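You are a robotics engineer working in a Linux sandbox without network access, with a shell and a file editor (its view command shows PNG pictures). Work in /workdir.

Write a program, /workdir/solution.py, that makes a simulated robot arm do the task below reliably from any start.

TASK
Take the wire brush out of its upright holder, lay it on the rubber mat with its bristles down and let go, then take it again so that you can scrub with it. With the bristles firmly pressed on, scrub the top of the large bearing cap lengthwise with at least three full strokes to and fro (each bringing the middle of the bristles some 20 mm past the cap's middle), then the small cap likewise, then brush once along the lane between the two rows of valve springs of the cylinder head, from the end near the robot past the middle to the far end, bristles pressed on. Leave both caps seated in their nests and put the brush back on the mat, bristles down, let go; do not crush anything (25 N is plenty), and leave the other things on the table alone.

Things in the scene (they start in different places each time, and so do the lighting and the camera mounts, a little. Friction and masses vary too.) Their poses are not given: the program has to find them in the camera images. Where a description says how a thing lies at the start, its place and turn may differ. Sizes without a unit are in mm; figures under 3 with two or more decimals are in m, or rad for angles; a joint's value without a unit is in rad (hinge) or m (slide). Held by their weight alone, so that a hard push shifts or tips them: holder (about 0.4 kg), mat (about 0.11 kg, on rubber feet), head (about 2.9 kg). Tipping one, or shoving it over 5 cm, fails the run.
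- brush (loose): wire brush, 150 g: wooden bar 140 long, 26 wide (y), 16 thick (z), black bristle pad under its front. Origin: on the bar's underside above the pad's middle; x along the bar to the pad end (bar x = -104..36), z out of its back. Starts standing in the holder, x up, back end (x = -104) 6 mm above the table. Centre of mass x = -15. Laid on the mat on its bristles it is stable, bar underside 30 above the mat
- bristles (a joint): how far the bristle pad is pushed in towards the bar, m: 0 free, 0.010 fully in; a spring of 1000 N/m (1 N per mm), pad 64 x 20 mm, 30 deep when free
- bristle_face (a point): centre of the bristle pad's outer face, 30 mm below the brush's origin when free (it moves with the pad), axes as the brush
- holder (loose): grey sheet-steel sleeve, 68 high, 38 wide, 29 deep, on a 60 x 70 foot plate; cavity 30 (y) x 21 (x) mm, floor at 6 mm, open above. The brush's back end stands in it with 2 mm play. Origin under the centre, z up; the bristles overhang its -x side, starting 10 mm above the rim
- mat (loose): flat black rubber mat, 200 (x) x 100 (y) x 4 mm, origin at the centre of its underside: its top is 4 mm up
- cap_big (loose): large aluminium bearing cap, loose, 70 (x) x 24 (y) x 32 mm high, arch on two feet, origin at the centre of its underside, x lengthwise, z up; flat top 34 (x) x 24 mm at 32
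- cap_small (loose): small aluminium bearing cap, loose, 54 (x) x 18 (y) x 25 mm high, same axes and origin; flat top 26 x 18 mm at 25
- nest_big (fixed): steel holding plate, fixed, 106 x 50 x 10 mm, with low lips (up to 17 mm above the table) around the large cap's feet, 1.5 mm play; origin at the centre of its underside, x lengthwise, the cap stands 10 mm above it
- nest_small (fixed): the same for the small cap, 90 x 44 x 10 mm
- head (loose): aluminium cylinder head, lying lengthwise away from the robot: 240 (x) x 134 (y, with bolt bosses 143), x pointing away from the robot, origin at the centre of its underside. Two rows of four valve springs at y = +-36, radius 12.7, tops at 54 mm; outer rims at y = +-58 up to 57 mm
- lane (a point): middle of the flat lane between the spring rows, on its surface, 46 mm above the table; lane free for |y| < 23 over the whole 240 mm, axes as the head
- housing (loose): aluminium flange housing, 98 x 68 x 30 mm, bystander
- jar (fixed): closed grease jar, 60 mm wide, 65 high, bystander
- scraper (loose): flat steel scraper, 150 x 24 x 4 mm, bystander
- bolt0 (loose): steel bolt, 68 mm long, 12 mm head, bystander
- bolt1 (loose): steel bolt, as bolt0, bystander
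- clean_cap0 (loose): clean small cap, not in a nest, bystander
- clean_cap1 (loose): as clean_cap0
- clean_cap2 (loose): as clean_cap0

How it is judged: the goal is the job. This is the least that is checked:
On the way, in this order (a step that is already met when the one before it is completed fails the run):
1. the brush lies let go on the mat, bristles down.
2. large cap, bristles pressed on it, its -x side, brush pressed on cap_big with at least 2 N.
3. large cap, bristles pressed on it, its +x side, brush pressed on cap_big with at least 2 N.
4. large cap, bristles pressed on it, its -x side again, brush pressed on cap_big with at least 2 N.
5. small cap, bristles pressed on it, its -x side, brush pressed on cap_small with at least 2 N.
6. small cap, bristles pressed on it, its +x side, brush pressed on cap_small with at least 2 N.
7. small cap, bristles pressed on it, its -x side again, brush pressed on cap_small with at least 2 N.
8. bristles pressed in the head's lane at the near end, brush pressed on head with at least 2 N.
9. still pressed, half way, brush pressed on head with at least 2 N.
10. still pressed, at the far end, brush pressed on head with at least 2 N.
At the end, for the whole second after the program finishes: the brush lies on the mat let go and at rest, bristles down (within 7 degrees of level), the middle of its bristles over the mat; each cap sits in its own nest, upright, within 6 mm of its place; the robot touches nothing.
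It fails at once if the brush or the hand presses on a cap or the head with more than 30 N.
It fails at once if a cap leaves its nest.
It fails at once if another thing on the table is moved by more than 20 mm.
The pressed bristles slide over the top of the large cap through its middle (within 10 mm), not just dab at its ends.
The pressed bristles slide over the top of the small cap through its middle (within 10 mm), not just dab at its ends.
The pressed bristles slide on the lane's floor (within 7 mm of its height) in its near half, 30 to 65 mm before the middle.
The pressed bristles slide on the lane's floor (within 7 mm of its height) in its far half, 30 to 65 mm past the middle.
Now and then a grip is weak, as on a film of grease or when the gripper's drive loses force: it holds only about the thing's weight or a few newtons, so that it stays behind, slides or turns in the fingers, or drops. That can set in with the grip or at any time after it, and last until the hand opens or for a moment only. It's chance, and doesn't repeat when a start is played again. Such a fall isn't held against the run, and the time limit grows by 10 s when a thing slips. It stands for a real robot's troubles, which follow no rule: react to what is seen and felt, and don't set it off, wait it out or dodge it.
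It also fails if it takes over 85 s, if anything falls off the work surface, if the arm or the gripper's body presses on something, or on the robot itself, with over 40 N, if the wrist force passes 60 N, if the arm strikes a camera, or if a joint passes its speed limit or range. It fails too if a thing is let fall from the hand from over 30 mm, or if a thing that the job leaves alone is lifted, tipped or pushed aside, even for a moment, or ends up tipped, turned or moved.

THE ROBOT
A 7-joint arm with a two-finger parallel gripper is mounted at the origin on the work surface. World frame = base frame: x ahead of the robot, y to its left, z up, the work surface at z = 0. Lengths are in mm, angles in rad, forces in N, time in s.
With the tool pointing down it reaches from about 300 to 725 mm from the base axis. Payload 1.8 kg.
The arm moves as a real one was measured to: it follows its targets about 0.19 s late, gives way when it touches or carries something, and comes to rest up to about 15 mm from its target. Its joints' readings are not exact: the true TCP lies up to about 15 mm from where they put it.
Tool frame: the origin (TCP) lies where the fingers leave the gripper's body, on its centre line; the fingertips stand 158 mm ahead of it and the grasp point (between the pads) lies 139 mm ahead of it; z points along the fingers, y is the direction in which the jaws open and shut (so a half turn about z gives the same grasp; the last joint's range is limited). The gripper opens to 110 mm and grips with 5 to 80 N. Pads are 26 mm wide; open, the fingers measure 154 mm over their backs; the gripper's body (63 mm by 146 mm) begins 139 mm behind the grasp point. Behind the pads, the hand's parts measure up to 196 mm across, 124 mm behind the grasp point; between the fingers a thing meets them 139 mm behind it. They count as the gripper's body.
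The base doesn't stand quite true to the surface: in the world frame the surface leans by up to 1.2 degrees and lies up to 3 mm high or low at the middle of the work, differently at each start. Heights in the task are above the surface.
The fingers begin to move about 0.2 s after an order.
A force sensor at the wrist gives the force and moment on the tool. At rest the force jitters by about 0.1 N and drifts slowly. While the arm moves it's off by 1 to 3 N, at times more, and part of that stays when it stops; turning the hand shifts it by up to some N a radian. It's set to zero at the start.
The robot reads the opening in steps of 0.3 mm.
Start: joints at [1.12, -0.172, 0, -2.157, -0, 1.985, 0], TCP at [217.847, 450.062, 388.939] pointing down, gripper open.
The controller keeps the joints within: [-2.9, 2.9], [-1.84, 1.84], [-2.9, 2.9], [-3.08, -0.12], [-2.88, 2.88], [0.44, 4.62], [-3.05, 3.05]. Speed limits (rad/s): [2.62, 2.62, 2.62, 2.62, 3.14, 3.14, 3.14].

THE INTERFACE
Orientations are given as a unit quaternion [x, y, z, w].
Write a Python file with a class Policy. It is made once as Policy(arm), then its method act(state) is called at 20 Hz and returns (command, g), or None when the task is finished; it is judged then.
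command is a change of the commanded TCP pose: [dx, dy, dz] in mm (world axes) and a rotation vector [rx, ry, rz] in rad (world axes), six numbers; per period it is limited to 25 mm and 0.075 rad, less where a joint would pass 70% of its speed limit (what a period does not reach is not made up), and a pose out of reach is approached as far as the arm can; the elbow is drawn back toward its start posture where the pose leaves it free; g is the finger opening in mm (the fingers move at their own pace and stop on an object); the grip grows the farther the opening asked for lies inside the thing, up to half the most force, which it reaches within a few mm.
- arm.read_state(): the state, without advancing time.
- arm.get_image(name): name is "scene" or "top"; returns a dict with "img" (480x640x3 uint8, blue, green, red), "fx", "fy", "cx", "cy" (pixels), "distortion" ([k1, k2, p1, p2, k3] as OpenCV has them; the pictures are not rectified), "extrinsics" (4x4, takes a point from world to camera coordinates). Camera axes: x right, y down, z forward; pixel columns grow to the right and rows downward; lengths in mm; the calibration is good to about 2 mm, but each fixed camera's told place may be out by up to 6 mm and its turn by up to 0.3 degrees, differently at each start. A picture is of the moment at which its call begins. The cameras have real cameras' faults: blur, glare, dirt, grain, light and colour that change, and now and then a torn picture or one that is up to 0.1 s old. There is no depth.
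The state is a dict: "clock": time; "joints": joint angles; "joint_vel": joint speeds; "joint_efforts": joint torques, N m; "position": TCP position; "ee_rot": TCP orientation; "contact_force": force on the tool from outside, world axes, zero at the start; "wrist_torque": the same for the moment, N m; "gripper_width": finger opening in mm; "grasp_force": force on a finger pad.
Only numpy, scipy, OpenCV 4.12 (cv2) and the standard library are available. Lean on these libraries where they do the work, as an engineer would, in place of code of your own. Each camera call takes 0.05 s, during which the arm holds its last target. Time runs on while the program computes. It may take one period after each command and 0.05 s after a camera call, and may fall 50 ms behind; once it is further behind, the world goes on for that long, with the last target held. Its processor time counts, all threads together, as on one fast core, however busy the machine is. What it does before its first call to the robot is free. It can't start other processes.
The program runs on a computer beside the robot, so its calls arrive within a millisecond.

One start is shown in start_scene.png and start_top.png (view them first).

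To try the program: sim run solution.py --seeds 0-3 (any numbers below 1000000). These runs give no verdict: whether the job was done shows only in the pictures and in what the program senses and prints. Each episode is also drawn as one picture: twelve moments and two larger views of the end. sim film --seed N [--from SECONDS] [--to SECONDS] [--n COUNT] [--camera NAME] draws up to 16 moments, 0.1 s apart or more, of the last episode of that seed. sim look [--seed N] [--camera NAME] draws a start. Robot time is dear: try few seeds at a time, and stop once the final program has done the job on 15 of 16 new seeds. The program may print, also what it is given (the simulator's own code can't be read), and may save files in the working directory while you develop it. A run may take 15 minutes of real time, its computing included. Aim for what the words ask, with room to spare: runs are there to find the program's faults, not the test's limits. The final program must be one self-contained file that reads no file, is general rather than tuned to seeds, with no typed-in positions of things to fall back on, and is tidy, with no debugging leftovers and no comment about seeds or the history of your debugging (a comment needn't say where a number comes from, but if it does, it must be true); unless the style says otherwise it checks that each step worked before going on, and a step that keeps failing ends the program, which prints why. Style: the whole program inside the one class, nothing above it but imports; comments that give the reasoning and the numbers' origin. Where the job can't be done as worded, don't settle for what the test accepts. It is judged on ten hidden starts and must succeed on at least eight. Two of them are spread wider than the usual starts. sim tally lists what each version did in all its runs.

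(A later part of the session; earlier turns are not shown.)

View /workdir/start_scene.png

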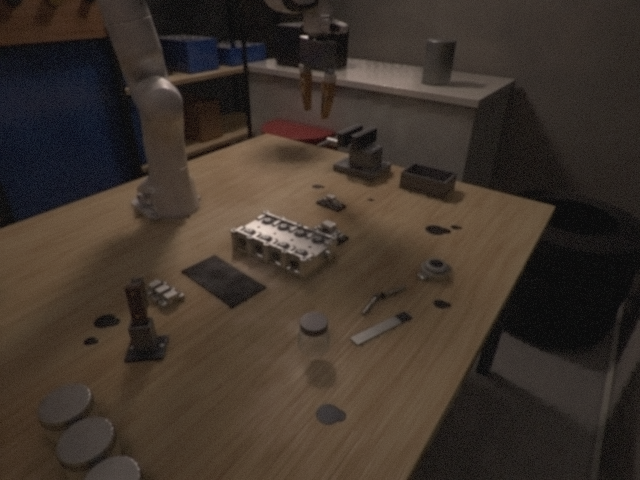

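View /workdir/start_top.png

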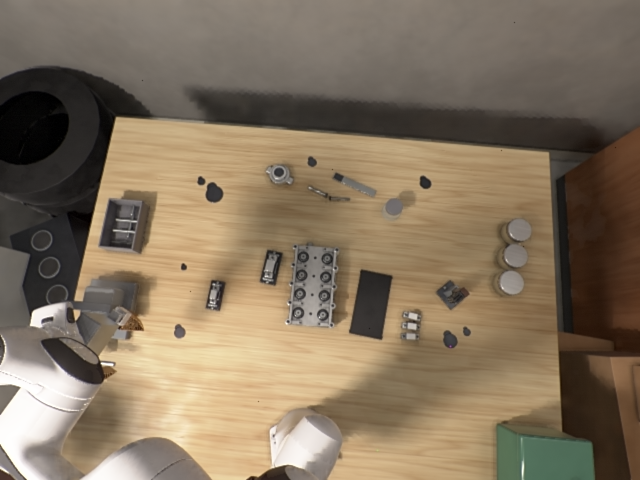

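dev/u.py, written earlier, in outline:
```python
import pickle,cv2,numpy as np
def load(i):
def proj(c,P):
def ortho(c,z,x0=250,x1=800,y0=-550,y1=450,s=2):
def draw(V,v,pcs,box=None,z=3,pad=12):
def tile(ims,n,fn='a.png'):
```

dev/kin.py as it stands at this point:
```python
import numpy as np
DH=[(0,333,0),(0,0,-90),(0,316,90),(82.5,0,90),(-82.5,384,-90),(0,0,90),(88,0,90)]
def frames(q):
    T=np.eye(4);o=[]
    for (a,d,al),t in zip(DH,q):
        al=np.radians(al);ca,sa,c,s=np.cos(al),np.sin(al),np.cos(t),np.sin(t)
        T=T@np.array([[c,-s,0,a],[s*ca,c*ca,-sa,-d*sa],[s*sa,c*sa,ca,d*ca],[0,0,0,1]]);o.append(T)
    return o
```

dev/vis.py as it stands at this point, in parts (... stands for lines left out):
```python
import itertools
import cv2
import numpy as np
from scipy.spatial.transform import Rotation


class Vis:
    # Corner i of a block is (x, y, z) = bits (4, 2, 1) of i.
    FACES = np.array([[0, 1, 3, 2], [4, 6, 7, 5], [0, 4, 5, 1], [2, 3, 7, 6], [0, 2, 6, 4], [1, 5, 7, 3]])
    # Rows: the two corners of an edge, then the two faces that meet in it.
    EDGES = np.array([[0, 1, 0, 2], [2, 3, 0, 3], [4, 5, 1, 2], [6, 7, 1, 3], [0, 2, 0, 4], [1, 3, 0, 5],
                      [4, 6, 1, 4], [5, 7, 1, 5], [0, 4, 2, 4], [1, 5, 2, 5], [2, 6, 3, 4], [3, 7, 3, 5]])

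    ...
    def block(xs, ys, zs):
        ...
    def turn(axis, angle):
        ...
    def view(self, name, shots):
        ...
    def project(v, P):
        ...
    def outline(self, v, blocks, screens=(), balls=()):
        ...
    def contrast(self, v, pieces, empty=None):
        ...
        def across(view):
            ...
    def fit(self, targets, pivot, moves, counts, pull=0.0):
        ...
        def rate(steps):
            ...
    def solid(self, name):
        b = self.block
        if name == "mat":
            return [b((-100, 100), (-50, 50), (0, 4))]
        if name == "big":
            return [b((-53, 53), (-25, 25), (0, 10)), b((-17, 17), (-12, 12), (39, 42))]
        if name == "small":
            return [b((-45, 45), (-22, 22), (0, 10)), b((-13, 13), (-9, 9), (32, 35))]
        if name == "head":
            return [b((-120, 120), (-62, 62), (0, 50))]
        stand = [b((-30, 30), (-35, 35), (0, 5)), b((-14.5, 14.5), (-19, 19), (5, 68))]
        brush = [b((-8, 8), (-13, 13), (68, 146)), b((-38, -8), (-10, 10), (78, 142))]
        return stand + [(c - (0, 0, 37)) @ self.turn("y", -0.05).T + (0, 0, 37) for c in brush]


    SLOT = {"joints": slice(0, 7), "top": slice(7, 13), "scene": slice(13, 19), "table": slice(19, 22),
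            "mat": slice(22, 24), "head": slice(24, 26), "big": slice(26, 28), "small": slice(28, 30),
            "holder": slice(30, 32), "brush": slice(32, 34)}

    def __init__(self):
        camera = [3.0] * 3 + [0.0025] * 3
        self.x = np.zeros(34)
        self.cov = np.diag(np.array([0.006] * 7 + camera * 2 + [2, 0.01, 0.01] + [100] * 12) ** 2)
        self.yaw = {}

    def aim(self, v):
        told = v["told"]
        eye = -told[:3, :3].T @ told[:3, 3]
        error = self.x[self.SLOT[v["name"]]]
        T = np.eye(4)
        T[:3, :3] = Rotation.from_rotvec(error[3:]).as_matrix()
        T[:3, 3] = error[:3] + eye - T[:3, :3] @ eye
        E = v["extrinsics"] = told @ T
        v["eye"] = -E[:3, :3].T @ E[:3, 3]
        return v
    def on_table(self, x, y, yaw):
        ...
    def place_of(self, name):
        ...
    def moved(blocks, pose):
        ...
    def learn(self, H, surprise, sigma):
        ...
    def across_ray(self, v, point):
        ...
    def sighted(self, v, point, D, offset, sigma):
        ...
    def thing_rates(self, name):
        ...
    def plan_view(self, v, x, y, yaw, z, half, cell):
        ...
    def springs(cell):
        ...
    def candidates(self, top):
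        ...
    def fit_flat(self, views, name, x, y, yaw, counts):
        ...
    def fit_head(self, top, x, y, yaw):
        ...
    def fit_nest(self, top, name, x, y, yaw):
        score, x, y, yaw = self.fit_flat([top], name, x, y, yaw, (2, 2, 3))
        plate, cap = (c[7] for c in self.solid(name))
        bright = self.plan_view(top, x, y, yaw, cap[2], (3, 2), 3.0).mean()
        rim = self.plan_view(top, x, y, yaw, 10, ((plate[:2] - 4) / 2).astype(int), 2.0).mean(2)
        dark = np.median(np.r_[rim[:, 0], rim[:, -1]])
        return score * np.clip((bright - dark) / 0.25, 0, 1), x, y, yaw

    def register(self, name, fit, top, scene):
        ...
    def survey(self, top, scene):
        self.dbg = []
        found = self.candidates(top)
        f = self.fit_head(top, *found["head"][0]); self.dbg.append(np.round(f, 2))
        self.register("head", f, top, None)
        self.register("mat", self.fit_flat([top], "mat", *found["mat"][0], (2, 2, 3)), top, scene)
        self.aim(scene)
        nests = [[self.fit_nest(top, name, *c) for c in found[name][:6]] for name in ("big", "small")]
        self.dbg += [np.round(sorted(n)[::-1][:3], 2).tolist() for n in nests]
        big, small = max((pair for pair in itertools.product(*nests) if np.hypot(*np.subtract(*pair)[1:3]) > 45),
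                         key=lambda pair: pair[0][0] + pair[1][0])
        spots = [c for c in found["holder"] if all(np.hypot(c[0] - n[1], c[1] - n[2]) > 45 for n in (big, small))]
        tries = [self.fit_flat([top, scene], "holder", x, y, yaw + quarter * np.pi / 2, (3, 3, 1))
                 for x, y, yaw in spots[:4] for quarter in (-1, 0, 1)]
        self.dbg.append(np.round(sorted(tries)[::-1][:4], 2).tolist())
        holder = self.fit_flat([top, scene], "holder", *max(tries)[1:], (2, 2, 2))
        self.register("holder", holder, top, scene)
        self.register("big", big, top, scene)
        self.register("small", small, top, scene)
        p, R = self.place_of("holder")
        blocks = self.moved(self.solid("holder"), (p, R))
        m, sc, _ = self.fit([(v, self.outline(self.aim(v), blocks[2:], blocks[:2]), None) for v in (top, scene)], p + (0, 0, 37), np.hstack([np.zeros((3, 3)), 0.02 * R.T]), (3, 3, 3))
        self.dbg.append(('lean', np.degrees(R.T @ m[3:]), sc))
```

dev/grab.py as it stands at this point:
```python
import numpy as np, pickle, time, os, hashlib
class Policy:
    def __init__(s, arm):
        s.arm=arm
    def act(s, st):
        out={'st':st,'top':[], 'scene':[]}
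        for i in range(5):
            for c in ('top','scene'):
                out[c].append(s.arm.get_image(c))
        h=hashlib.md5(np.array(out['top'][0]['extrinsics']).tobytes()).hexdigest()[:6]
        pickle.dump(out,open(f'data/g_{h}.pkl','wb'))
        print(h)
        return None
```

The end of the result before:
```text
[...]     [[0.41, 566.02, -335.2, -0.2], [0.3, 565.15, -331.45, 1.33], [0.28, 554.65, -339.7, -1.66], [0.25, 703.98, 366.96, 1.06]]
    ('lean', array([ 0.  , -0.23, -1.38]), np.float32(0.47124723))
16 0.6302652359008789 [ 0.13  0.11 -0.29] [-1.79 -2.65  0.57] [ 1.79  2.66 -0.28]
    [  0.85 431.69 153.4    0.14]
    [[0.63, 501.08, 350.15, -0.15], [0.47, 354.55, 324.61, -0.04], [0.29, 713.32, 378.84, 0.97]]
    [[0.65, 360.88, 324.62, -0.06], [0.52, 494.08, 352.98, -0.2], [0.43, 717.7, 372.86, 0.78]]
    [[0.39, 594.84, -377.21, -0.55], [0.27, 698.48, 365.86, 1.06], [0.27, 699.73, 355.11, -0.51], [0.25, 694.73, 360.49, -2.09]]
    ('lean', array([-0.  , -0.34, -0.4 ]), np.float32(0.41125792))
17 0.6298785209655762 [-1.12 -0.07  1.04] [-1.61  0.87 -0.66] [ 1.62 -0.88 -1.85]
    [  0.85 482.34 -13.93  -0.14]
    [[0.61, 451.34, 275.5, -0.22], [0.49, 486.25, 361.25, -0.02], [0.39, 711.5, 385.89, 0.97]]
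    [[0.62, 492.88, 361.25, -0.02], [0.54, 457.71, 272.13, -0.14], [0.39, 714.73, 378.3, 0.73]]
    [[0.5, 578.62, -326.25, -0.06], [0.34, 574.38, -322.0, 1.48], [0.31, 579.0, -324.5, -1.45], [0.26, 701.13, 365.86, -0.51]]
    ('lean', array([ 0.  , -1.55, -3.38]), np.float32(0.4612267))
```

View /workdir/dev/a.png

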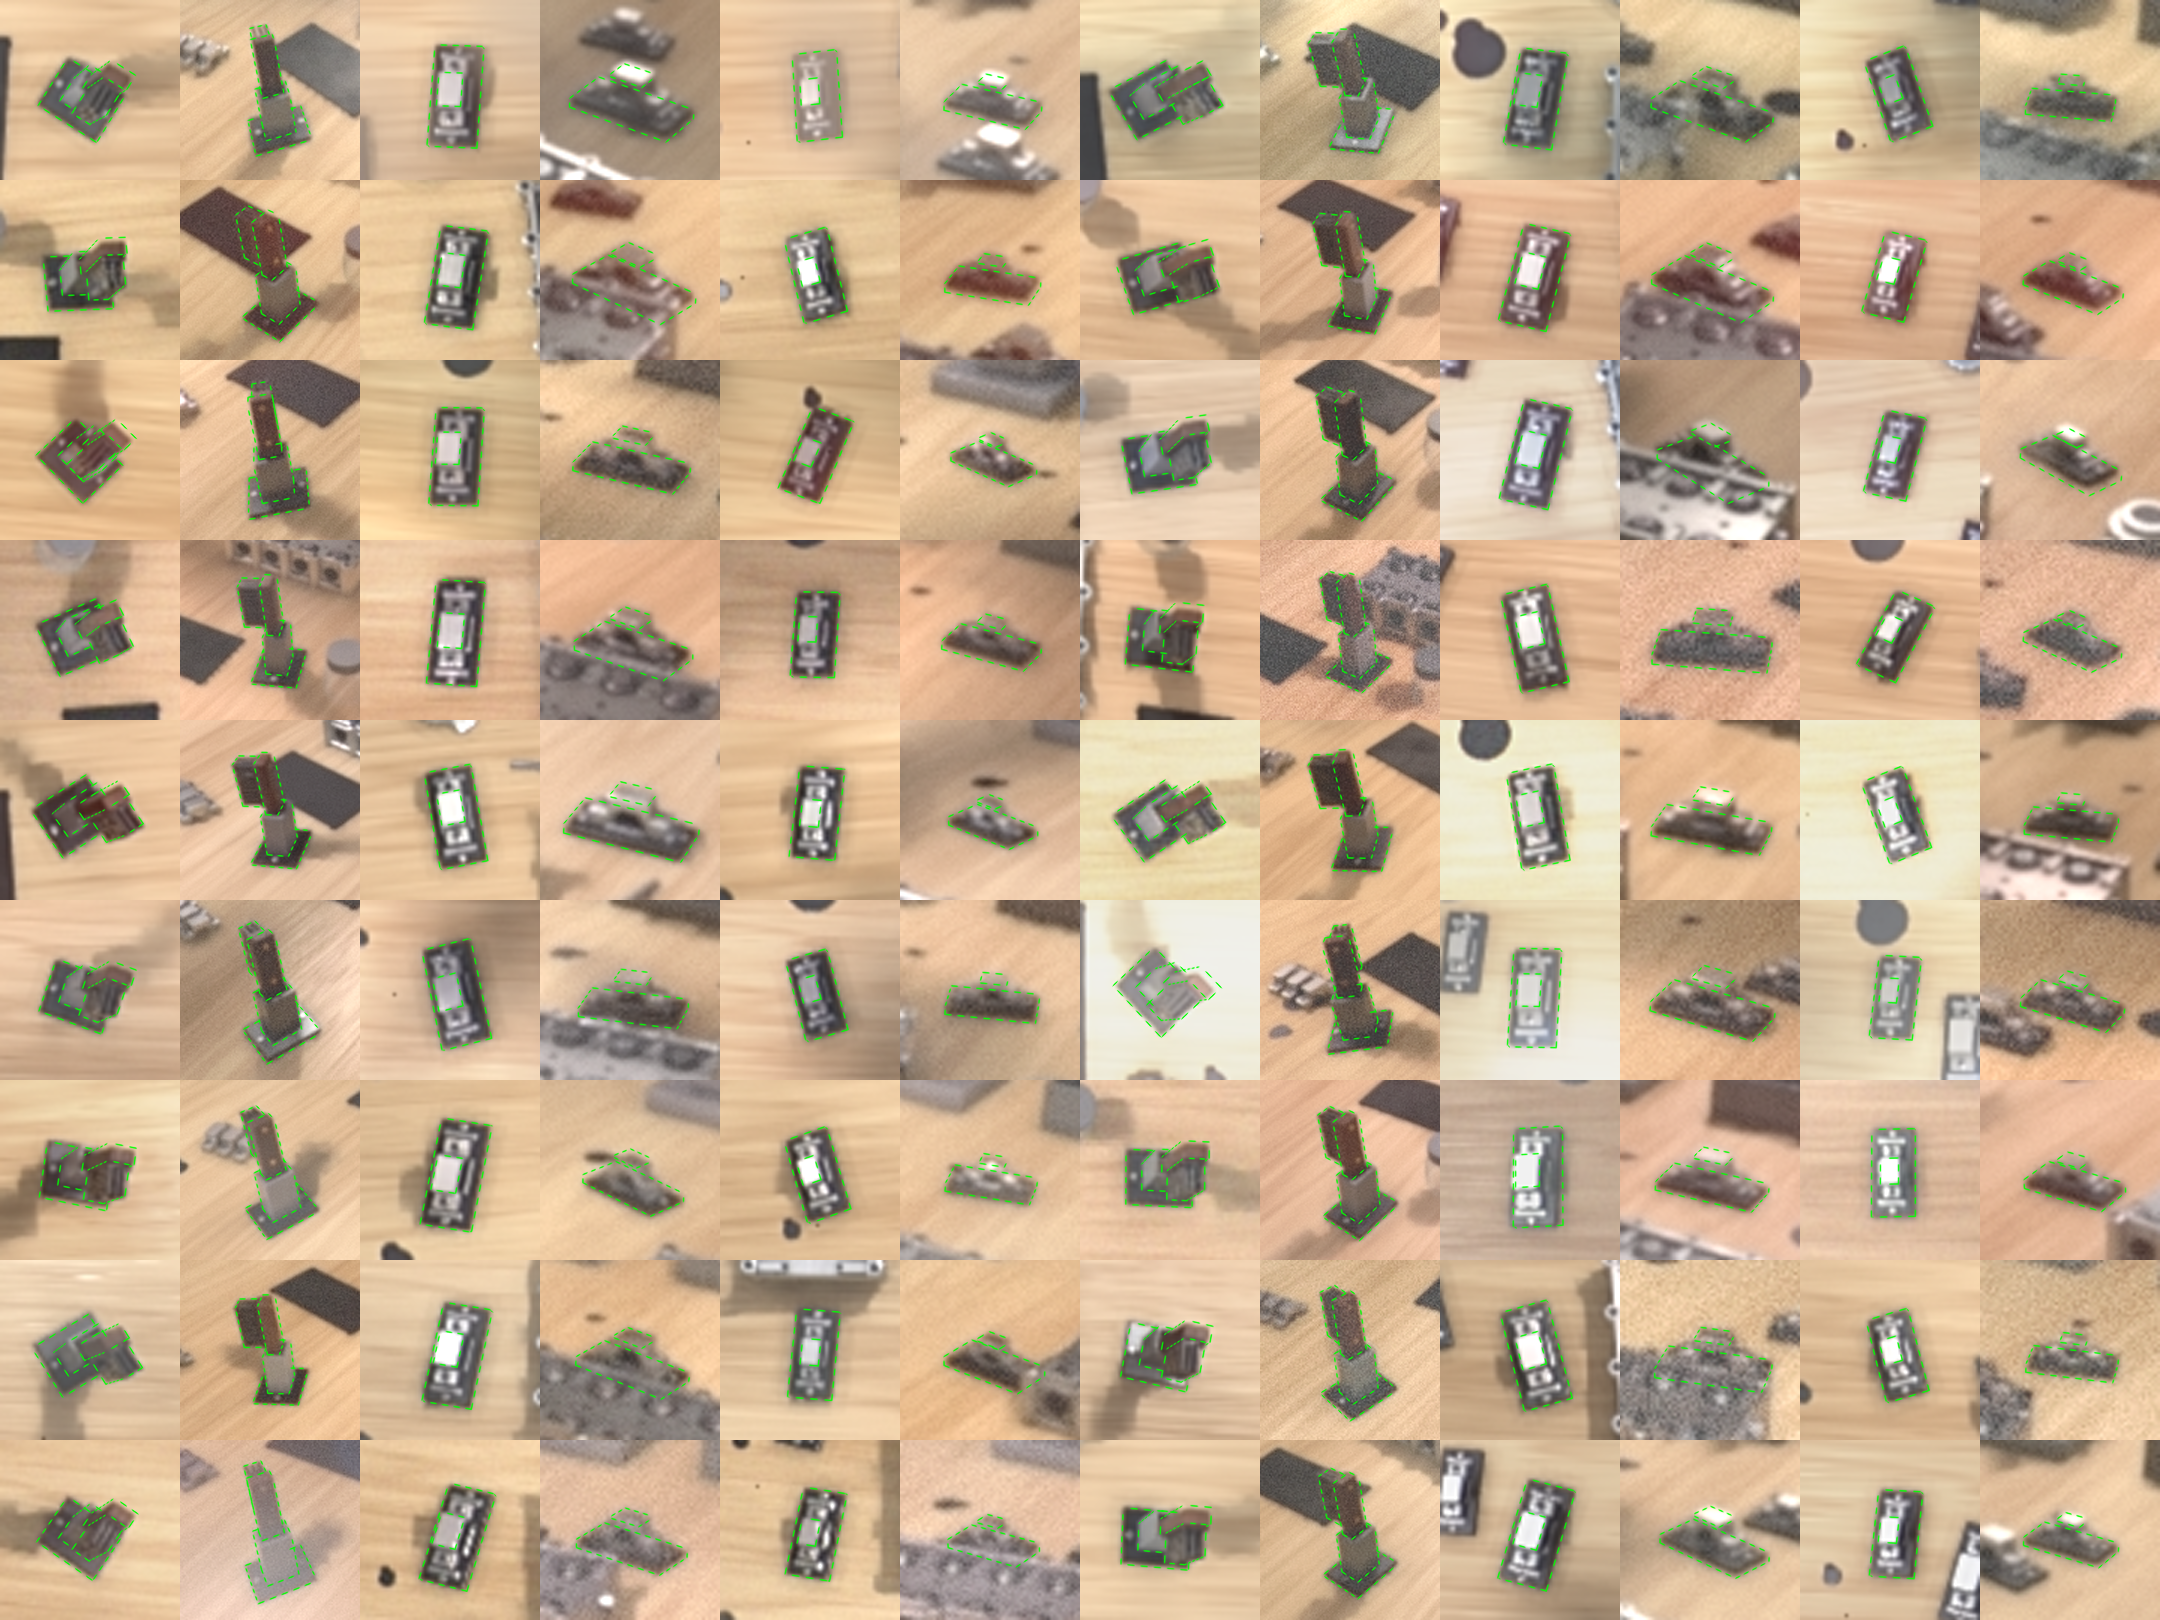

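```bash
cd /workdir/dev; sed -i 's/self.turn("y", -0.05)/self.turn("y", -0.07)/; s/dark = np.median(np.r_\[rim\[:, 0\], rim\[:, -1\]\])/dark = np.percentile(rim[:, [0, -1]], 70)/' vis.py
cat > t2.py <<'E'
from u import *;from vis import *;from kin import *
from scipy.optimize import minimize
cv2.setNumThreads(1);np.set_printoptions(precision=2,suppress=True,linewidth=200)
V=Vis();d=pickle.load(open(f'../data/s0.pkl','rb'))
bg={'top':V.view('top',d['top'][:3]),'scene':V.view('scene',d['scene'])};V.survey(bg['top'],bg['scene'])
log,shots=pickle.load(open('../data/ex1.pkl','rb'))
def hand(w,p):
    z0,t0,t1,x0,x1,z1,bx,by,bz0,bz1,i0,i1=p;o=[]
    for s in(-1,1):
        o.append(np.array([[sx*(x1 if k else x0),s*(w/2+((t1 if k else t0) if j else (i1 if k else i0))),z1 if k else z0] for sx in(-1,1) for j in(0,1) for k in(0,1)],float))
    return o+[V.block((-bx,bx),(-by,by),(bz0,bz1))]
p=np.array([30,36,5,13,9,158,31.5,73,-72,0,0,0.])
obs=[]
for st,im in shots[2:]:
    F=frames(st['joints']);R=Rotation.from_quat(st['ee_rot']).as_matrix()
    e,w,f=F[3][:3,3],F[4][:3,3],F[6][:3,3]
    balls=[(e+(w-e)*t,80) for t in np.linspace(0,1,6)]+[(f+R[:,2]*k,62) for k in(-40,20,80)]
    for c in('top','scene'):
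        v=V.view(c,im[c]);pc=V.outline(v,V.moved(hand(st['gripper_width'],p),(st['position'],R)),(),balls)
        if len(pc)>15: obs.append([v,st,R,balls,np.zeros(3)])
def pcs(o,p): return V.outline(o[0],V.moved(hand(o[1]['gripper_width'],p),(o[1]['position']+o[4],o[2])),(),o[3])
def cost(p): return -np.mean([V.contrast(o[0],pcs(o,p)[None],bg[o[0]['name']])[0] for o in obs])
for it in range(4):
    for o in obs:
        pc=pcs(o,p);pt=pc.mean((0,1));B=V.across_ray(o[0],pt)
        m,s,us=V.fit([(o[0],pc,bg[o[0]['name']])],pt,np.hstack([2*B,np.zeros((2,3))]),(10,10));o[4]+=m[:3]
        if it in(0,3):print(o[0]['name'],len(pc),B@o[4],s,us)
    for i in range(len(p)):
        ds=np.arange(-6,6.1,.75);p[i]+=ds[np.argmin([cost(p+d*np.eye(len(p))[i]) for d in ds])]
    print(p,cost(p))
tile([draw(V,o[0],pcs(o,p),around(V,o[0],o[1]['position']+o[2][:,2]*50,75),3) for o in obs],4)
E
OMP_NUM_THREADS=1 python3 t2.py
```

View /workdir/dev/a.png

```text
top 18 [-4.6  9.4] 0.27112252 0.10997319
scene 80 [-8.  -2.3] 0.24311708 0.1466849
scene 80 [-4.6  9.6] 0.2360805 0.12272251
scene 68 [-1.3 13.3] 0.2093844 0.12766579
scene 79 [ 7.  -1.7] 0.32368195 0.16106676
scene 73 [ 6.3 -6.7] 0.2834046 0.12872443
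top 45 [-12.   10.7] 0.38736445 0.21702753
scene 86 [ 4.6 -1.1] 0.35789648 0.16743504
top 78 [-7.   7.3] 0.41018942 0.20872584
scene 91 [7.3 1. ] 0.33915004 0.19614595
[ 34.5   41.25   5.    13.    11.25 155.75  30.75  72.25 -69.     0.     0.75   0.  ] -0.32791442
[ 39.    43.5    7.25  13.75  12.   155.75  29.25  71.5  -68.25  -0.75   0.75  -0.75] -0.37220952
[ 39.    42.75   7.25  13.75  12.75 155.75  26.25  69.25 -68.25   1.5    1.5   -0.75] -0.3732018
top 4 [-50.63  41.89] 0.2398502 0.096429534
scene 72 [-4.   -2.69] 0.31981996 0.13520876
scene 79 [-3.89 -2.1 ] 0.30244043 0.105239086
scene 70 [ 0.3 -1.7] 0.3144492 0.10663859
scene 80 [ 0.6 -4.3] 0.43145442 0.14295204
scene 73 [ 4.6 -4.1] 0.4080863 0.113426514
top 38 [-7.24  5.13] 0.45115092 0.21390808
scene 82 [ 1.5 -2. ] 0.5258152 0.13971537
top 81 [-6.31  4.99] 0.47028124 0.2030437
scene 86 [ 1.6 -3.7] 0.47740012 0.17809688
[ 39.75  42.     7.25  13.75  12.75 155.75  26.25  69.25 -67.5    1.5    1.5   -0.75] -0.38472039
```

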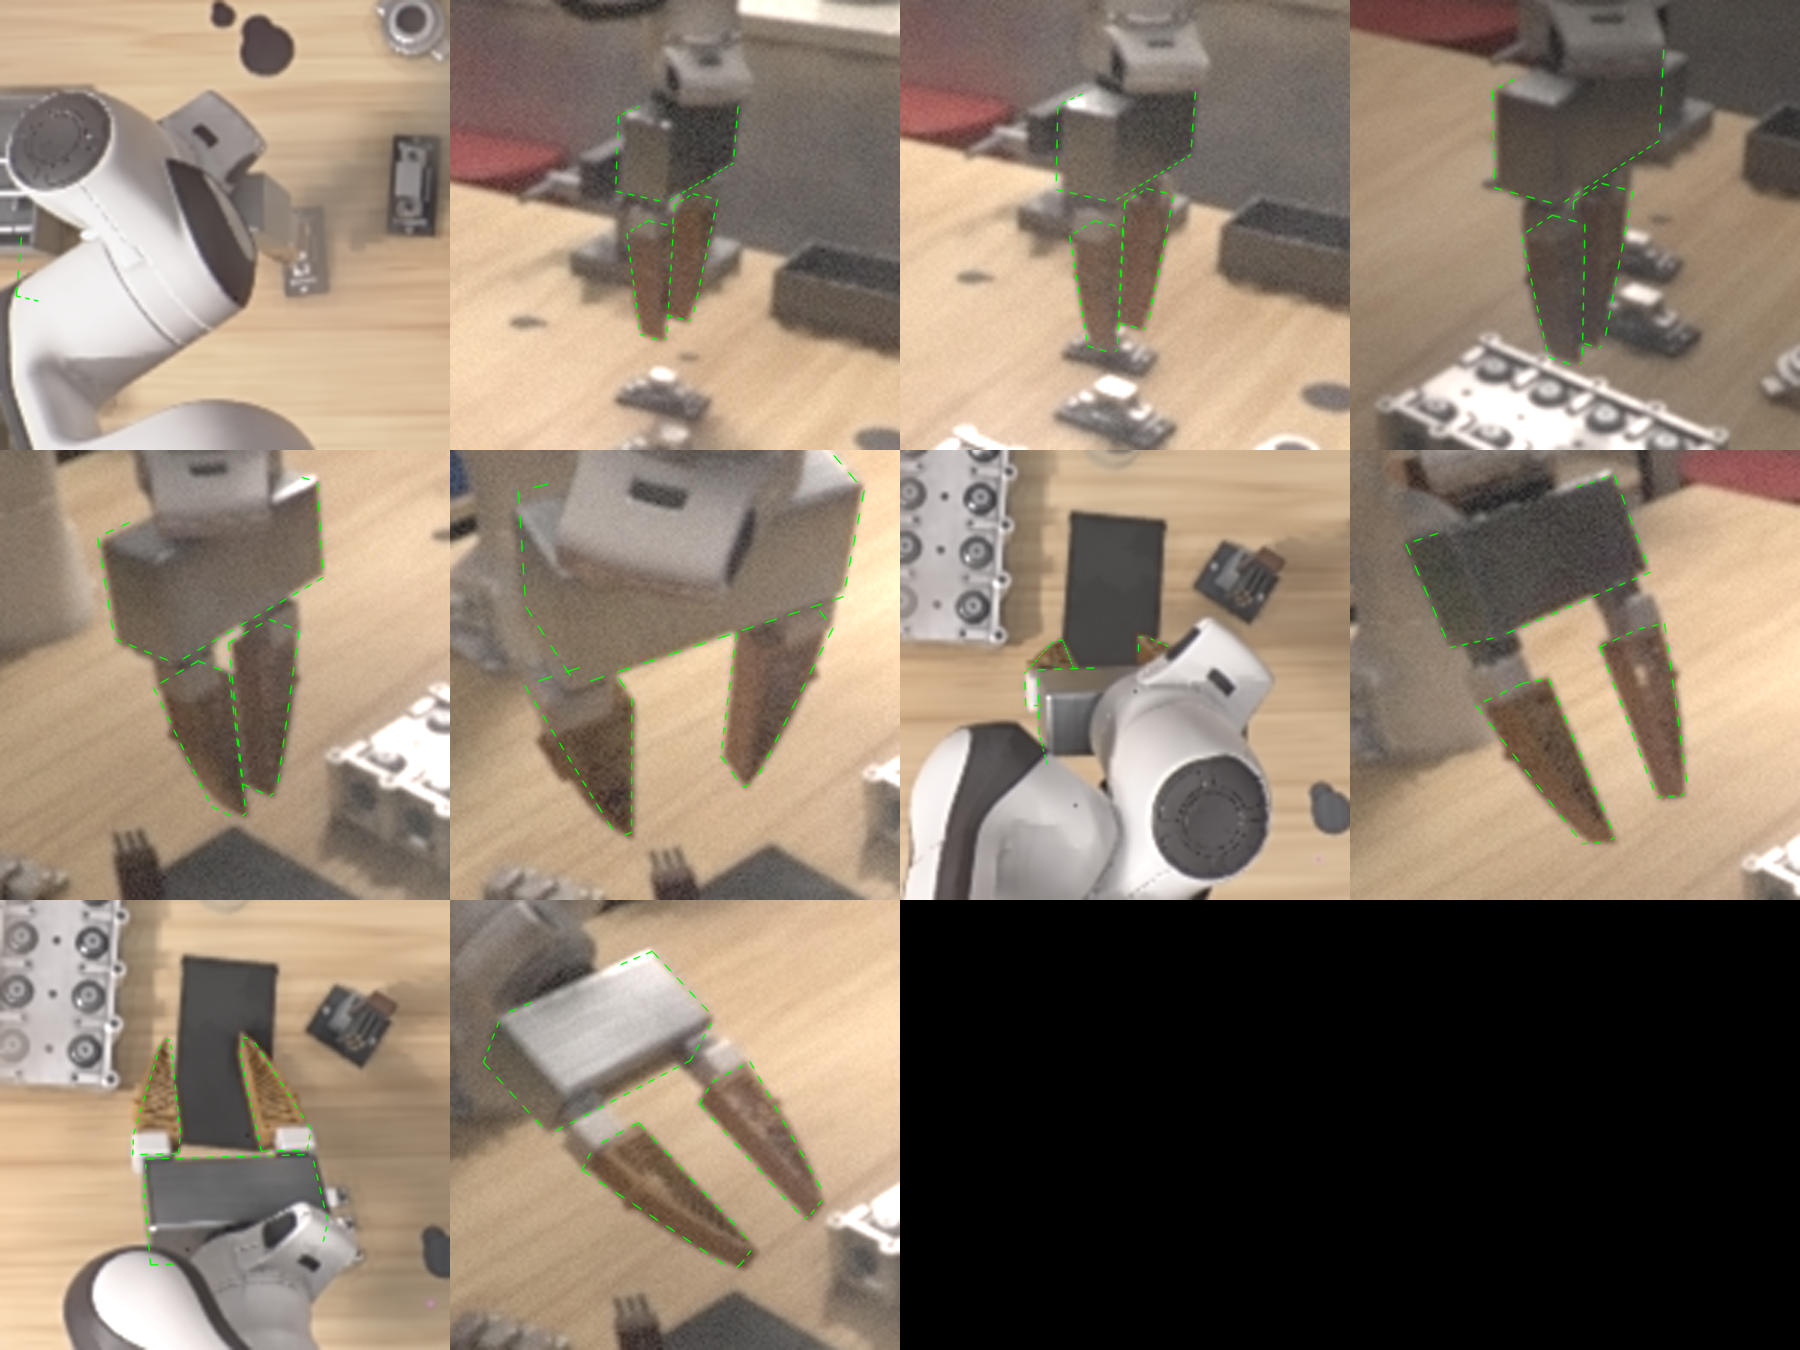

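```bash
cd /workdir/dev; python3 - <<'E'
s=open('vis.py').read()
s=s[:s.index('        p, R = self.place_of("holder")\n        blocks')]
s=s.replace('class Vis:','class Policy:').replace('def __init__(self):','def __init__(self, arm):').replace('''        self.yaw = {}
''','''        self.yaw = {}
        self.arm = arm
        self.script = None
        self.empty = {}
        self.legs = []
        self.opening = 110.0
        self.holding = None
        self.pressing = False
        self.trim = np.zeros(6)
        self.forces = []
        cv2.setNumThreads(1)
''')
s+='''
    DT = 0.05
    GRASP = 139.0
    LINKS = ((0, 333, 0), (0, 0, -1), (0, 316, 1), (82.5, 0, 1), (-82.5, 384, -1), (0, 0, 1), (88, 0, 1))

    def note(self, *a):
        pass

    def act(self, state):
        self.sense(state)
        if self.script is None:
            self.base = self.goal = self.hand
            self.sent = (state["position"].copy(), Rotation.from_quat(state["ee_rot"]).as_matrix())
            self.history = [self.hand] * 3
            self.expected = self.hand
            self.script = self.job()
        try:
            next(self.script)
        except StopIteration:
            return None
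        except RuntimeError as trouble:
            print("Stopped:", trouble)
            return None
        return self.steer(), self.opening

    def sense(self, state):
        self.state = state
        T, frames = np.eye(4), []
        for (a, d, quarter), q in zip(self.LINKS, state["joints"]):
            ca, sa, c, s = 1 - abs(quarter), quarter, np.cos(q), np.sin(q)
            T = T @ np.array([[c, -s, 0, a], [s * ca, c * ca, -sa, -d * sa], [s * sa, c * sa, ca, d * ca], [0, 0, 0, 1]])
            frames.append(T)
        frames = np.array(frames)
        self.axes, self.pivots = frames[:, :3, 2], frames[:, :3, 3]
        R = Rotation.from_quat(state["ee_rot"]).as_matrix()
        p = state["position"] + self.GRASP * R[:, 2]
        zeros = self.x[self.SLOT["joints"]]
        self.misread = np.r_[zeros @ np.cross(self.axes, p - self.pivots), zeros @ self.axes]
        self.hand = self.shifted((p, R), self.misread)
        self.forces = self.forces[-9:] + [state["contact_force"]]

    def force(self, n=2):
        return np.mean(self.forces[-n:], 0)

    @staticmethod
    def shifted(pose, step):
        return pose[0] + step[:3], Rotation.from_rotvec(step[3:]).as_matrix() @ pose[1]

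    @staticmethod
    def gap(a, b):
        return np.r_[b[0] - a[0], Rotation.from_matrix(b[1] @ a[1].T).as_rotvec()]

    def steer(self):
        wanted = self.base
        for leg in self.legs:
            leg["done"] = min(1.0, leg["done"] + self.DT / leg["time"])
            wanted = self.shifted(wanted, self.gap(wanted, leg["goal"]) * (1 - np.cos(np.pi * leg["done"])) / 2)
        while self.legs and self.legs[0]["done"] >= 1:
            self.base = self.legs.pop(0)["goal"]
        self.history = self.history[-2:] + [wanted]
        step = 0.45 * self.gap(self.expected, self.history[0])
        self.expected = self.shifted(self.expected, step)
        pace = (np.linalg.norm(step[:3]) + 250 * np.linalg.norm(step[3:])) / self.DT
        gain = np.full(6, 3.0 * self.DT / (1 + (pace / 200) ** 2))
        if self.pressing:
            gain[2] = 0
        self.trim = np.clip(self.trim + gain * self.gap(self.hand, self.expected), -self.TRIM, self.TRIM)
        p, R = self.shifted(wanted, self.trim - self.misread)
        command = self.gap(self.sent, (p - self.GRASP * R[:, 2], R))
        command /= max(1, np.linalg.norm(command[:3]) / 24.5, np.linalg.norm(command[3:]) / 0.07)
        self.sent = self.shifted(self.sent, command)
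        return command

    TRIM = np.array([25, 25, 25, 0.06, 0.06, 0.06])

    def move(self, pose, speed=300, share=1.0):
        step = self.gap(self.goal, pose)
        time = max(0.25 + np.linalg.norm(step[:3]) / speed, 0.25 + np.linalg.norm(step[3:]) / 0.75)
        leg = {"goal": pose, "time": time, "done": 0.0}
        self.legs.append(leg)
        self.goal = pose
        while leg["done"] < share:
            yield

    def follow(self, pose):
        self.legs = []
        self.base = self.goal = pose

    def wait(self, seconds):
        for _ in range(round(seconds / self.DT)):
            yield

    def settle(self, within, patience=1.2):
        calm = 0
        for _ in range(round(patience / self.DT)):
            before = self.hand[0]
            yield
            near = np.linalg.norm(self.goal[0] - self.hand[0]) < within
            calm = calm + 1 if near and np.linalg.norm(self.hand[0] - before) < 0.5 else 0
            if calm >= 2:
                break

    def facing(self, yaw, tilt):
        return self.on_table(0, 0, yaw)[1] @ self.turn("y", -tilt) @ self.turn("x", np.pi)

    def reach(self, p, R):
        to_axis = p - 329.5 * R[:, 2] - (0, 0, 333)
        along = to_axis @ R[:, 2]
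        return np.hypot(along, np.sqrt(to_axis @ to_axis - along ** 2) - 88)

    def best_tilt(self, stations, wish):
        def cost(tilt):
            spans = [self.reach(p, self.facing(yaw, tilt)) for p, yaw in stations]
            return max(0, 245 - min(spans), max(spans) - 685) + 10 * abs(tilt - wish)
        return min(wish + np.radians(np.arange(-44, 45, 2)), key=cost)

    def hand_blocks(self):
        half = self.state["gripper_width"] / 2
        finger = np.array([[x, half + y, z] for x in (-13, 13) for y, z in ((0, 41), (0, 157), (42, 41), (7, 157))])
        parts = [finger, finger * (1, -1, 1), self.block((-26, 26), (-71, 71), (-70, 0))]
        return self.moved([c - (0, 0, self.GRASP) for c in parts], self.hand)

    def arm_balls(self):
        elbow, wrist, flange = self.pivots[[3, 4, 6]]
        return ([(elbow + t * (wrist - elbow), 80) for t in np.linspace(0, 1, 6)]
                + [(flange + d * self.axes[6], 62) for d in (-40, 20, 80)])

    def brush_blocks(self, pose):
        return self.moved([self.block((-104, 36), (-13, 13), (0, 16)), self.block((-32, 32), (-10, 10), (-30, 0))], pose)

    def photograph(self):
        shots = {name: [self.arm.get_image(name) for _ in range(n)] for name, n in (("scene", 2), ("top", 1))}
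        self.sense(self.arm.read_state())
        return [self.view(name, s) for name, s in shots.items()]

    def joint_rates(self, point):
        D = np.zeros((3, len(self.x)))
        D[:, self.SLOT["joints"]] = np.cross(self.axes, point - self.pivots).T
        return D

    def sight_hand(self, views, others, span=12):
        for v in views:
            pieces = self.outline(self.aim(v), self.hand_blocks(), others, self.arm_balls())
            if len(pieces) < 25:
                self.note("hand hidden", v["name"], len(pieces))
                continue
            point = pieces.mean((0, 1))
            moves = np.hstack([2 * self.across_ray(v, point), np.zeros((2, 3))])
            offset, score, usual = self.fit([(v, pieces, self.empty[v["name"]])], point, moves, (span // 2,) * 2, 0.02)
            ok = score > 1.4 * usual and self.sighted(v, point, self.joint_rates(point), offset[:3], 1.2)
            self.note("hand", v["name"], len(pieces), self.across_ray(v, point) @ offset[:3], score, usual, ok)
            self.sense(self.state)
        for v in views:
            self.aim(v)

    def fit_brush(self, views, pose, moves, counts, pivot):
        targets = [(v, self.outline(v, self.brush_blocks(pose), self.hand_blocks(), self.arm_balls()), self.empty[v["name"]])
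                   for v in views]
        targets = [t for t in targets if len(t[1]) >= 6]
        m, score, usual = self.fit(targets, pivot, moves, counts, 0.02)
        R = Rotation.from_rotvec(m[3:]).as_matrix()
        self.note("brush", [(t[0]["name"], len(t[1])) for t in targets], pose[1].T @ m[:3], np.degrees(pose[1].T @ m[3:]), score, usual)
        return (pivot + m[:3] + R @ (pose[0] - pivot), R @ pose[1]), score

    def held_pose(self):
        p, R = self.holding
        return self.hand[0] + self.hand[1] @ p, self.hand[1] @ R

    def hold(self, pose):
        self.holding = self.hand[1].T @ (pose[0] - self.hand[0]), self.hand[1].T @ pose[1]

    def hand_for(self, face, R_brush):
        p, R = self.holding
        R_hand = R_brush @ R.T
        return face + 30 * R_brush[:, 2] - R_hand @ p, R_hand

    def face(self):
        p, R = self.held_pose()
        return p - 30 * R[:, 2]

    def close(self, g=21.0):
        self.opening = g
        for _ in range(30):
            before = self.state["gripper_width"]
            yield
            if self.state["gripper_width"] < 30 and abs(before - self.state["gripper_width"]) < 0.2:
                break
        yield from self.wait(0.1)

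    def let_go(self):
        self.holding = None
        self.opening = 70.0
        for _ in range(25):
            yield
            if self.state["gripper_width"] > 60:
                break

    def take_from_holder(self):
        def aim_point():
            p, R = self.place_of("holder")
            return p + R @ (-6, 0, 127)

        yaw = self.yaw["holder"]
        self.opening = 76.0
        show = aim_point() * (0.92, 0.92, 0) + (0, 0, 200)
        heading = (yaw + np.arctan2(show[1], show[0])) / 2
        yield from self.move((show, self.facing(heading, self.best_tilt([(show, heading)], 0.55))), 330)
        yield from self.settle(12)
        stand = self.moved(self.solid("holder"), self.place_of("holder"))
        self.sight_hand(self.photograph(), stand, 24)
        tilt = self.best_tilt([(aim_point() + (0, 0, 80), yaw)], -0.1)
        R = self.facing(yaw, tilt)
        yield from self.move((aim_point() - 55 * R[:, 2], R), share=0.8)
        yield from self.move((aim_point(), R), 150)
        yield from self.settle(4)
        self.sight_hand(self.photograph(), stand)
        yield from self.move((aim_point(), R), share=0.5)
        yield from self.settle(1.5)
        self.note("close")
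        yield from self.close()
        p, S = self.place_of("holder")
        self.hold((p + S @ (-13, 0, 110), S @ self.turn("y", -np.pi / 2 - 0.07)))
        self.note("lift", tilt)
        yield from self.move((self.goal[0] + 80 * S[:, 2], R), 110)
        yield from self.wait(0.1)

    def lay_down(self):
        p, S = self.place_of("mat")
        yaw = self.yaw["mat"]
        start = p + S @ (60, 0, 132)
        tilt = self.best_tilt([(start, yaw)], 0.55)
        yield from self.move((start + (0, 0, 72), self.facing(yaw, tilt)), 250, 0.85)
        self.opening = 24.5
        end_tilt = self.best_tilt([(p + S @ (-45, 0, 42), yaw)], 0.45)
        yield from self.move((start, self.facing(yaw, tilt)), 150)
        self.note("pivot", tilt, end_tilt)
        self.pressing = True
        n = 44
        for i in range(1, n + 1):
            u = (1 - np.cos(np.pi * i / n)) / 2
            a = 0.45 + u * (np.pi / 2 - 0.45)
            k = (np.sin(a) - np.sin(0.45)) / (1 - np.sin(0.45))
            self.follow((p + S @ (60 - 105 * (0.6 * k + 0.4 * u), 0, 42 + 90 * np.cos(a) / np.cos(0.45)),
                         self.facing(yaw, tilt + u * (end_tilt - tilt))))
            yield
        yield from self.wait(0.2)
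        self.pressing = False
        self.note("press")
        yield from self.move((self.goal[0] - (0, 0, 3), self.goal[1]))
        yield from self.settle(2, 0.6)
        self.note("release")
        pose = self.on_table(*(self.hand[0] + 17 * S[:, 0])[:2], yaw + np.pi)
        yield from self.let_go()
        return pose[0] + 34 * pose[1][:, 2], pose[1]

    def stations(self):
        spots = []
        for name, xs, z in (("big", (-28, 28), 42), ("small", (-28, 28), 35), ("head", (-95, 95), 46), ("mat", (-20,), 4)):
            p, S = self.place_of(name)
            spots += [(p + S @ (x, 0, z + 43), self.yaw[name]) for x in xs]
        return spots

    def take_from_mat(self, pose):
        yield from self.settle(5, 0.4)
        views = self.photograph()
        self.sight_hand(views, self.brush_blocks(pose))
        pose, score = self.fit_brush(views, pose, [[3, 0, 0, 0, 0, 0], [0, 2.5, 0, 0, 0, 0], [0, 0, 0, 0, 0, 0.04]], (6, 3, 2), pose[0])
        yaw = np.arctan2(-pose[1][1, 0], -pose[1][0, 0])
        self.grip_tilt = self.best_tilt(self.stations(), 0.3)
        yield from self.move((pose[0] + pose[1] @ (-6, 0, 13), self.facing(yaw, self.grip_tilt)), 100)
        yield from self.settle(1.5)
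        self.note("close", self.grip_tilt)
        yield from self.close()
        self.hold(pose)
        self.holding[0][1] = 0
        self.holding = self.holding[0], self.turn("x", np.pi) @ self.turn("y", self.grip_tilt) @ self.turn("z", np.pi)

    def over(self, name, x, z, pitch=0.0):
        p, S = self.place_of(name)
        return self.hand_for(p + S @ (x, 0, z), S @ self.turn("y", -pitch) @ self.turn("z", np.pi))

    def carry(self, pose):
        yield from self.move((np.r_[self.goal[0][:2], 135], self.goal[1]), 200, 0.65)
        yield from self.move(pose)

    def check_grip(self):
        yield from self.settle(8, 0.6)
        views = self.photograph()
        pose = self.held_pose()
        self.sight_hand(views, self.brush_blocks(pose))
        pose = self.held_pose()
        R = pose[1]
        moves = [np.r_[2.5 * R[:, 0], 0, 0, 0], np.r_[2 * R[:, 1], 0, 0, 0], np.r_[2.5 * R[:, 2], 0, 0, 0], np.r_[0, 0, 0, 0.04 * R[:, 1]]]
        self.fit_brush(views, pose, moves, (2, 2, 2, 2), self.hand[0])

    def touch_down(self, name, x, top, load):
        yield from self.move(self.over(name, x, top + 10), 120)
        yield from self.settle(2)
        self.rest = self.force(4)
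        self.note("down")
        z = top + 10
        while self.force()[2] - self.rest[2] < 2.5 and z > top - 16:
            z -= 25 * self.DT
            self.follow(self.over(name, x, z))
            yield
        self.pressing = True
        self.note("touch", z - top, self.local(name) - (0, 0, top), self.force() - self.rest)
        self.depth = z
        for _ in range(8):
            self.press(name, x, load)
            yield

    def local(self, name):
        p, S = self.place_of(name)
        return S.T @ (self.face() - p)

    def press(self, name, x, load):
        self.depth -= 2.0 * self.DT * np.clip(load - (self.force()[2] - self.rest[2]), -8, 8)
        self.follow(self.over(name, x, self.depth))

    def scrub(self, name, top):
        p, S = self.place_of(name)
        look = self.best_tilt([(p + (0, 0, 130), self.yaw[name])], 0.45)
        yield from self.carry(self.over(name, 0, 90, max(0, look - self.grip_tilt)))
        yield from self.check_grip()
        yield from self.touch_down(name, 0, top, 7)
        self.note("scrub")
        for i in range(1, int(3.25 * 26) + 1):
            self.press(name, -28 * np.sin(2 * np.pi * i / 26), 7)
            yield
        yield from self.wait(0.2)
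        self.pressing = False
        self.note("scrubbed")

    def brush_lane(self):
        yield from self.carry(self.over("head", -95, 90))
        yield from self.check_grip()
        yield from self.touch_down("head", -95, 46, 7)
        self.note("lane")
        for i in range(1, 57):
            self.press("head", -95 * np.cos(np.pi * i / 56), 7)
            yield
        yield from self.wait(0.3)
        self.pressing = False
        self.note("laned")

    def put_back(self):
        yield from self.carry(self.over("mat", -20, 90))
        yield from self.check_grip()
        yield from self.touch_down("mat", -20, 4, 2.5)
        yield from self.let_go()
        self.pressing = False
        yield from self.move((self.goal[0] + (0, 0, 80), self.goal[1]), 200)
        yield from self.wait(0.3)

    def job(self):
        for name, n in (("top", 3), ("scene", 4)):
            self.empty[name] = self.view(name, [self.arm.get_image(name) for _ in range(n)])
        self.survey(self.empty["top"], self.empty["scene"])
        yield
        yield from self.take_from_holder()
        pose = yield from self.lay_down()
        yield from self.take_from_mat(pose)
        yield from self.scrub("big", 42)
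        yield from self.scrub("small", 35)
        yield from self.brush_lane()
        yield from self.put_back()
'''
open('../solution.py','w').write(s)
E
cat > wrap.txt <<'E'


import pickle, hashlib
_P = Policy
class _Arm:
    def __init__(s, arm, shots): s.arm, s.shots = arm, shots
    def read_state(s): return s.arm.read_state()
    def get_image(s, n):
        im = s.arm.get_image(n); s.shots.append((n, im)); return im
class Policy(_P):
    def __init__(s, arm):
        s.shots, s.log, s.looks, s.notes = [], [], [], []
        np.set_printoptions(precision=2, suppress=True, linewidth=200)
        super().__init__(_Arm(arm, s.shots))
    def note(s, *a):
        t = '%.2f ' % s.state['clock'] + ' '.join('%.2f' % x if isinstance(x, (float, np.floating)) else str(x) for x in a)
        s.notes.append(t); print(t)
    def photograph(s, *a):
        n = len(s.shots); v = super().photograph(*a)
        s.looks.append(dict(shots=s.shots[n:], state=s.state, x=s.x.copy(), cov=s.cov.copy(), yaw=dict(s.yaw), holding=s.holding))
        return v
    def act(s, st):
        try: r = super().act(st)
        except Exception:
            import traceback; traceback.print_exc(); print(traceback.format_exc()); r = None
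        s.log.append(dict(st, hand=s.hand, want=s.history[-1], exp=s.expected, trim=s.trim.copy(), g=s.opening, holding=s.holding, x=s.x.copy()))
        if r is None or (st['clock'] > 83 and not hasattr(s, 'saved')):
            s.saved = 1
            h = hashlib.md5(np.array(s.shots[0][1]['extrinsics']).tobytes()).hexdigest()[:6]
            pickle.dump(dict(log=s.log, looks=s.looks, first=s.shots[:7], notes=s.notes, yaw=s.yaw), open(f'/workdir/data/r_{h}.pkl', 'wb'))
            print('END %.1f' % st['clock'], h, np.degrees(s.x[:7]), s.x[19:22] * [1, 57, 57])
        return r
E
cat > run.sh <<'E'
#!/bin/bash
cd /workdir; cat solution.py dev/wrap.txt > dev/dbg.py; sim run dev/dbg.py --seeds $1 > dev/out.txt 2>&1
awk '/^seed [0-9]+:/{s=$2; gsub(":","",s)} /END/{system("mv data/r_"$3".pkl data/r"s".pkl")}' dev/out.txt; cat dev/out.txt >> dev/all.txt; cat dev/out.txt
E
chmod +x run.sh; ./run.sh 0
```

```text
seed 0: ran (55.53 s, 0.42 s of it while the program computed)
  peaks (forces smoothed over 0.04 s; joint_speed as a share of its limit): {'wrist_N': 22.88, 'joint_speed': 0.69}
  printed:
    4.88 hand scene 81 [ 1.7 -2. ] 0.42 0.11 True
    4.88 hand top 55 [-7.7  9. ] 0.37 0.17 True
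    7.83 hand scene 83 [ 3. -3.] 0.40 0.17 True
    7.83 hand hidden top 23
    9.18 close
    9.78 lift -0.10
    12.78 pivot 0.55 0.45
    15.18 press
    16.07 release
    16.98 hand scene 79 [1.4 2. ] 0.45 0.21 True
    16.98 hand top 45 [-2.7 -1. ] 0.29 0.23 False
    16.98 brush [('scene', 37), ('top', 28)] [9.89 1.94 0.01] [ 0.   -0.01  1.15] 0.38 0.26
    18.68 close 0.30
    22.12 hand scene 67 [1.3 4.7] 0.31 0.17 True
    22.12 hand top 32 [-5.6 -1.7] 0.32 0.20 True
    22.12 brush [('scene', 31), ('top', 18)] [-4.88  5.9   1.12] [0. 0. 0.] 0.47 0.26
    23.93 down
    24.77 touch -11.25 [-4.36 -2.44 -1.84] [-1.82 -0.35  2.89]
    25.18 scrub
    29.57 scrubbed
    31.38 hand scene 67 [-0.6 -3.3] 0.27 0.17 True
    31.38 hand top 37 [-10.3   9.7] 0.23 0.13 False
    31.38 brush [('scene', 32), ('top', 18)] [-3.75  5.9   4.87] [-0.   -1.83  0.  ] 0.42 0.24
    33.23 down
    33.98 touch -8.75 [-5.52 -2.28 -0.09] [-0.93 -1.    2.96]
    34.38 scrub
    38.77 scrubbed
    41.33 hand scene 74 [-1.3 -0.3] 0.38 0.19 True
    41.33 hand hidden top 16
    41.33 brush [('scene', 29), ('top', 10)] [-2.12  4.7   7.  ] [ 0.   -1.49 -0.  ] 0.55 0.35
    43.08 down
    43.83 touch -8.75 [-102.92    0.59   -1.99] [-0.56  0.09  2.84]
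    44.23 lane
    47.33 laned
    49.58 hand scene 75 [-2.3 -0.6] 0.49 0.24 True
    49.58 hand hidden top 19
    49.58 brush [('scene', 29), ('top', 15)] [-1.25  1.    3.25] [ 0.    1.15 -0.  ] 0.49 0.36
    51.67 down
    52.48 touch -10.00 [-27.53   3.04  -2.58] [-1.99 -0.02  3.31]
    END 54.2 6cc12b [ 0.09 -0.23  0.12 -0.23  0.28 -0.46 -0.08] [3.17 0.05 0.35]
seed 0 drawn, picture: /workdir/pics/film_20_0.png
1 run
```

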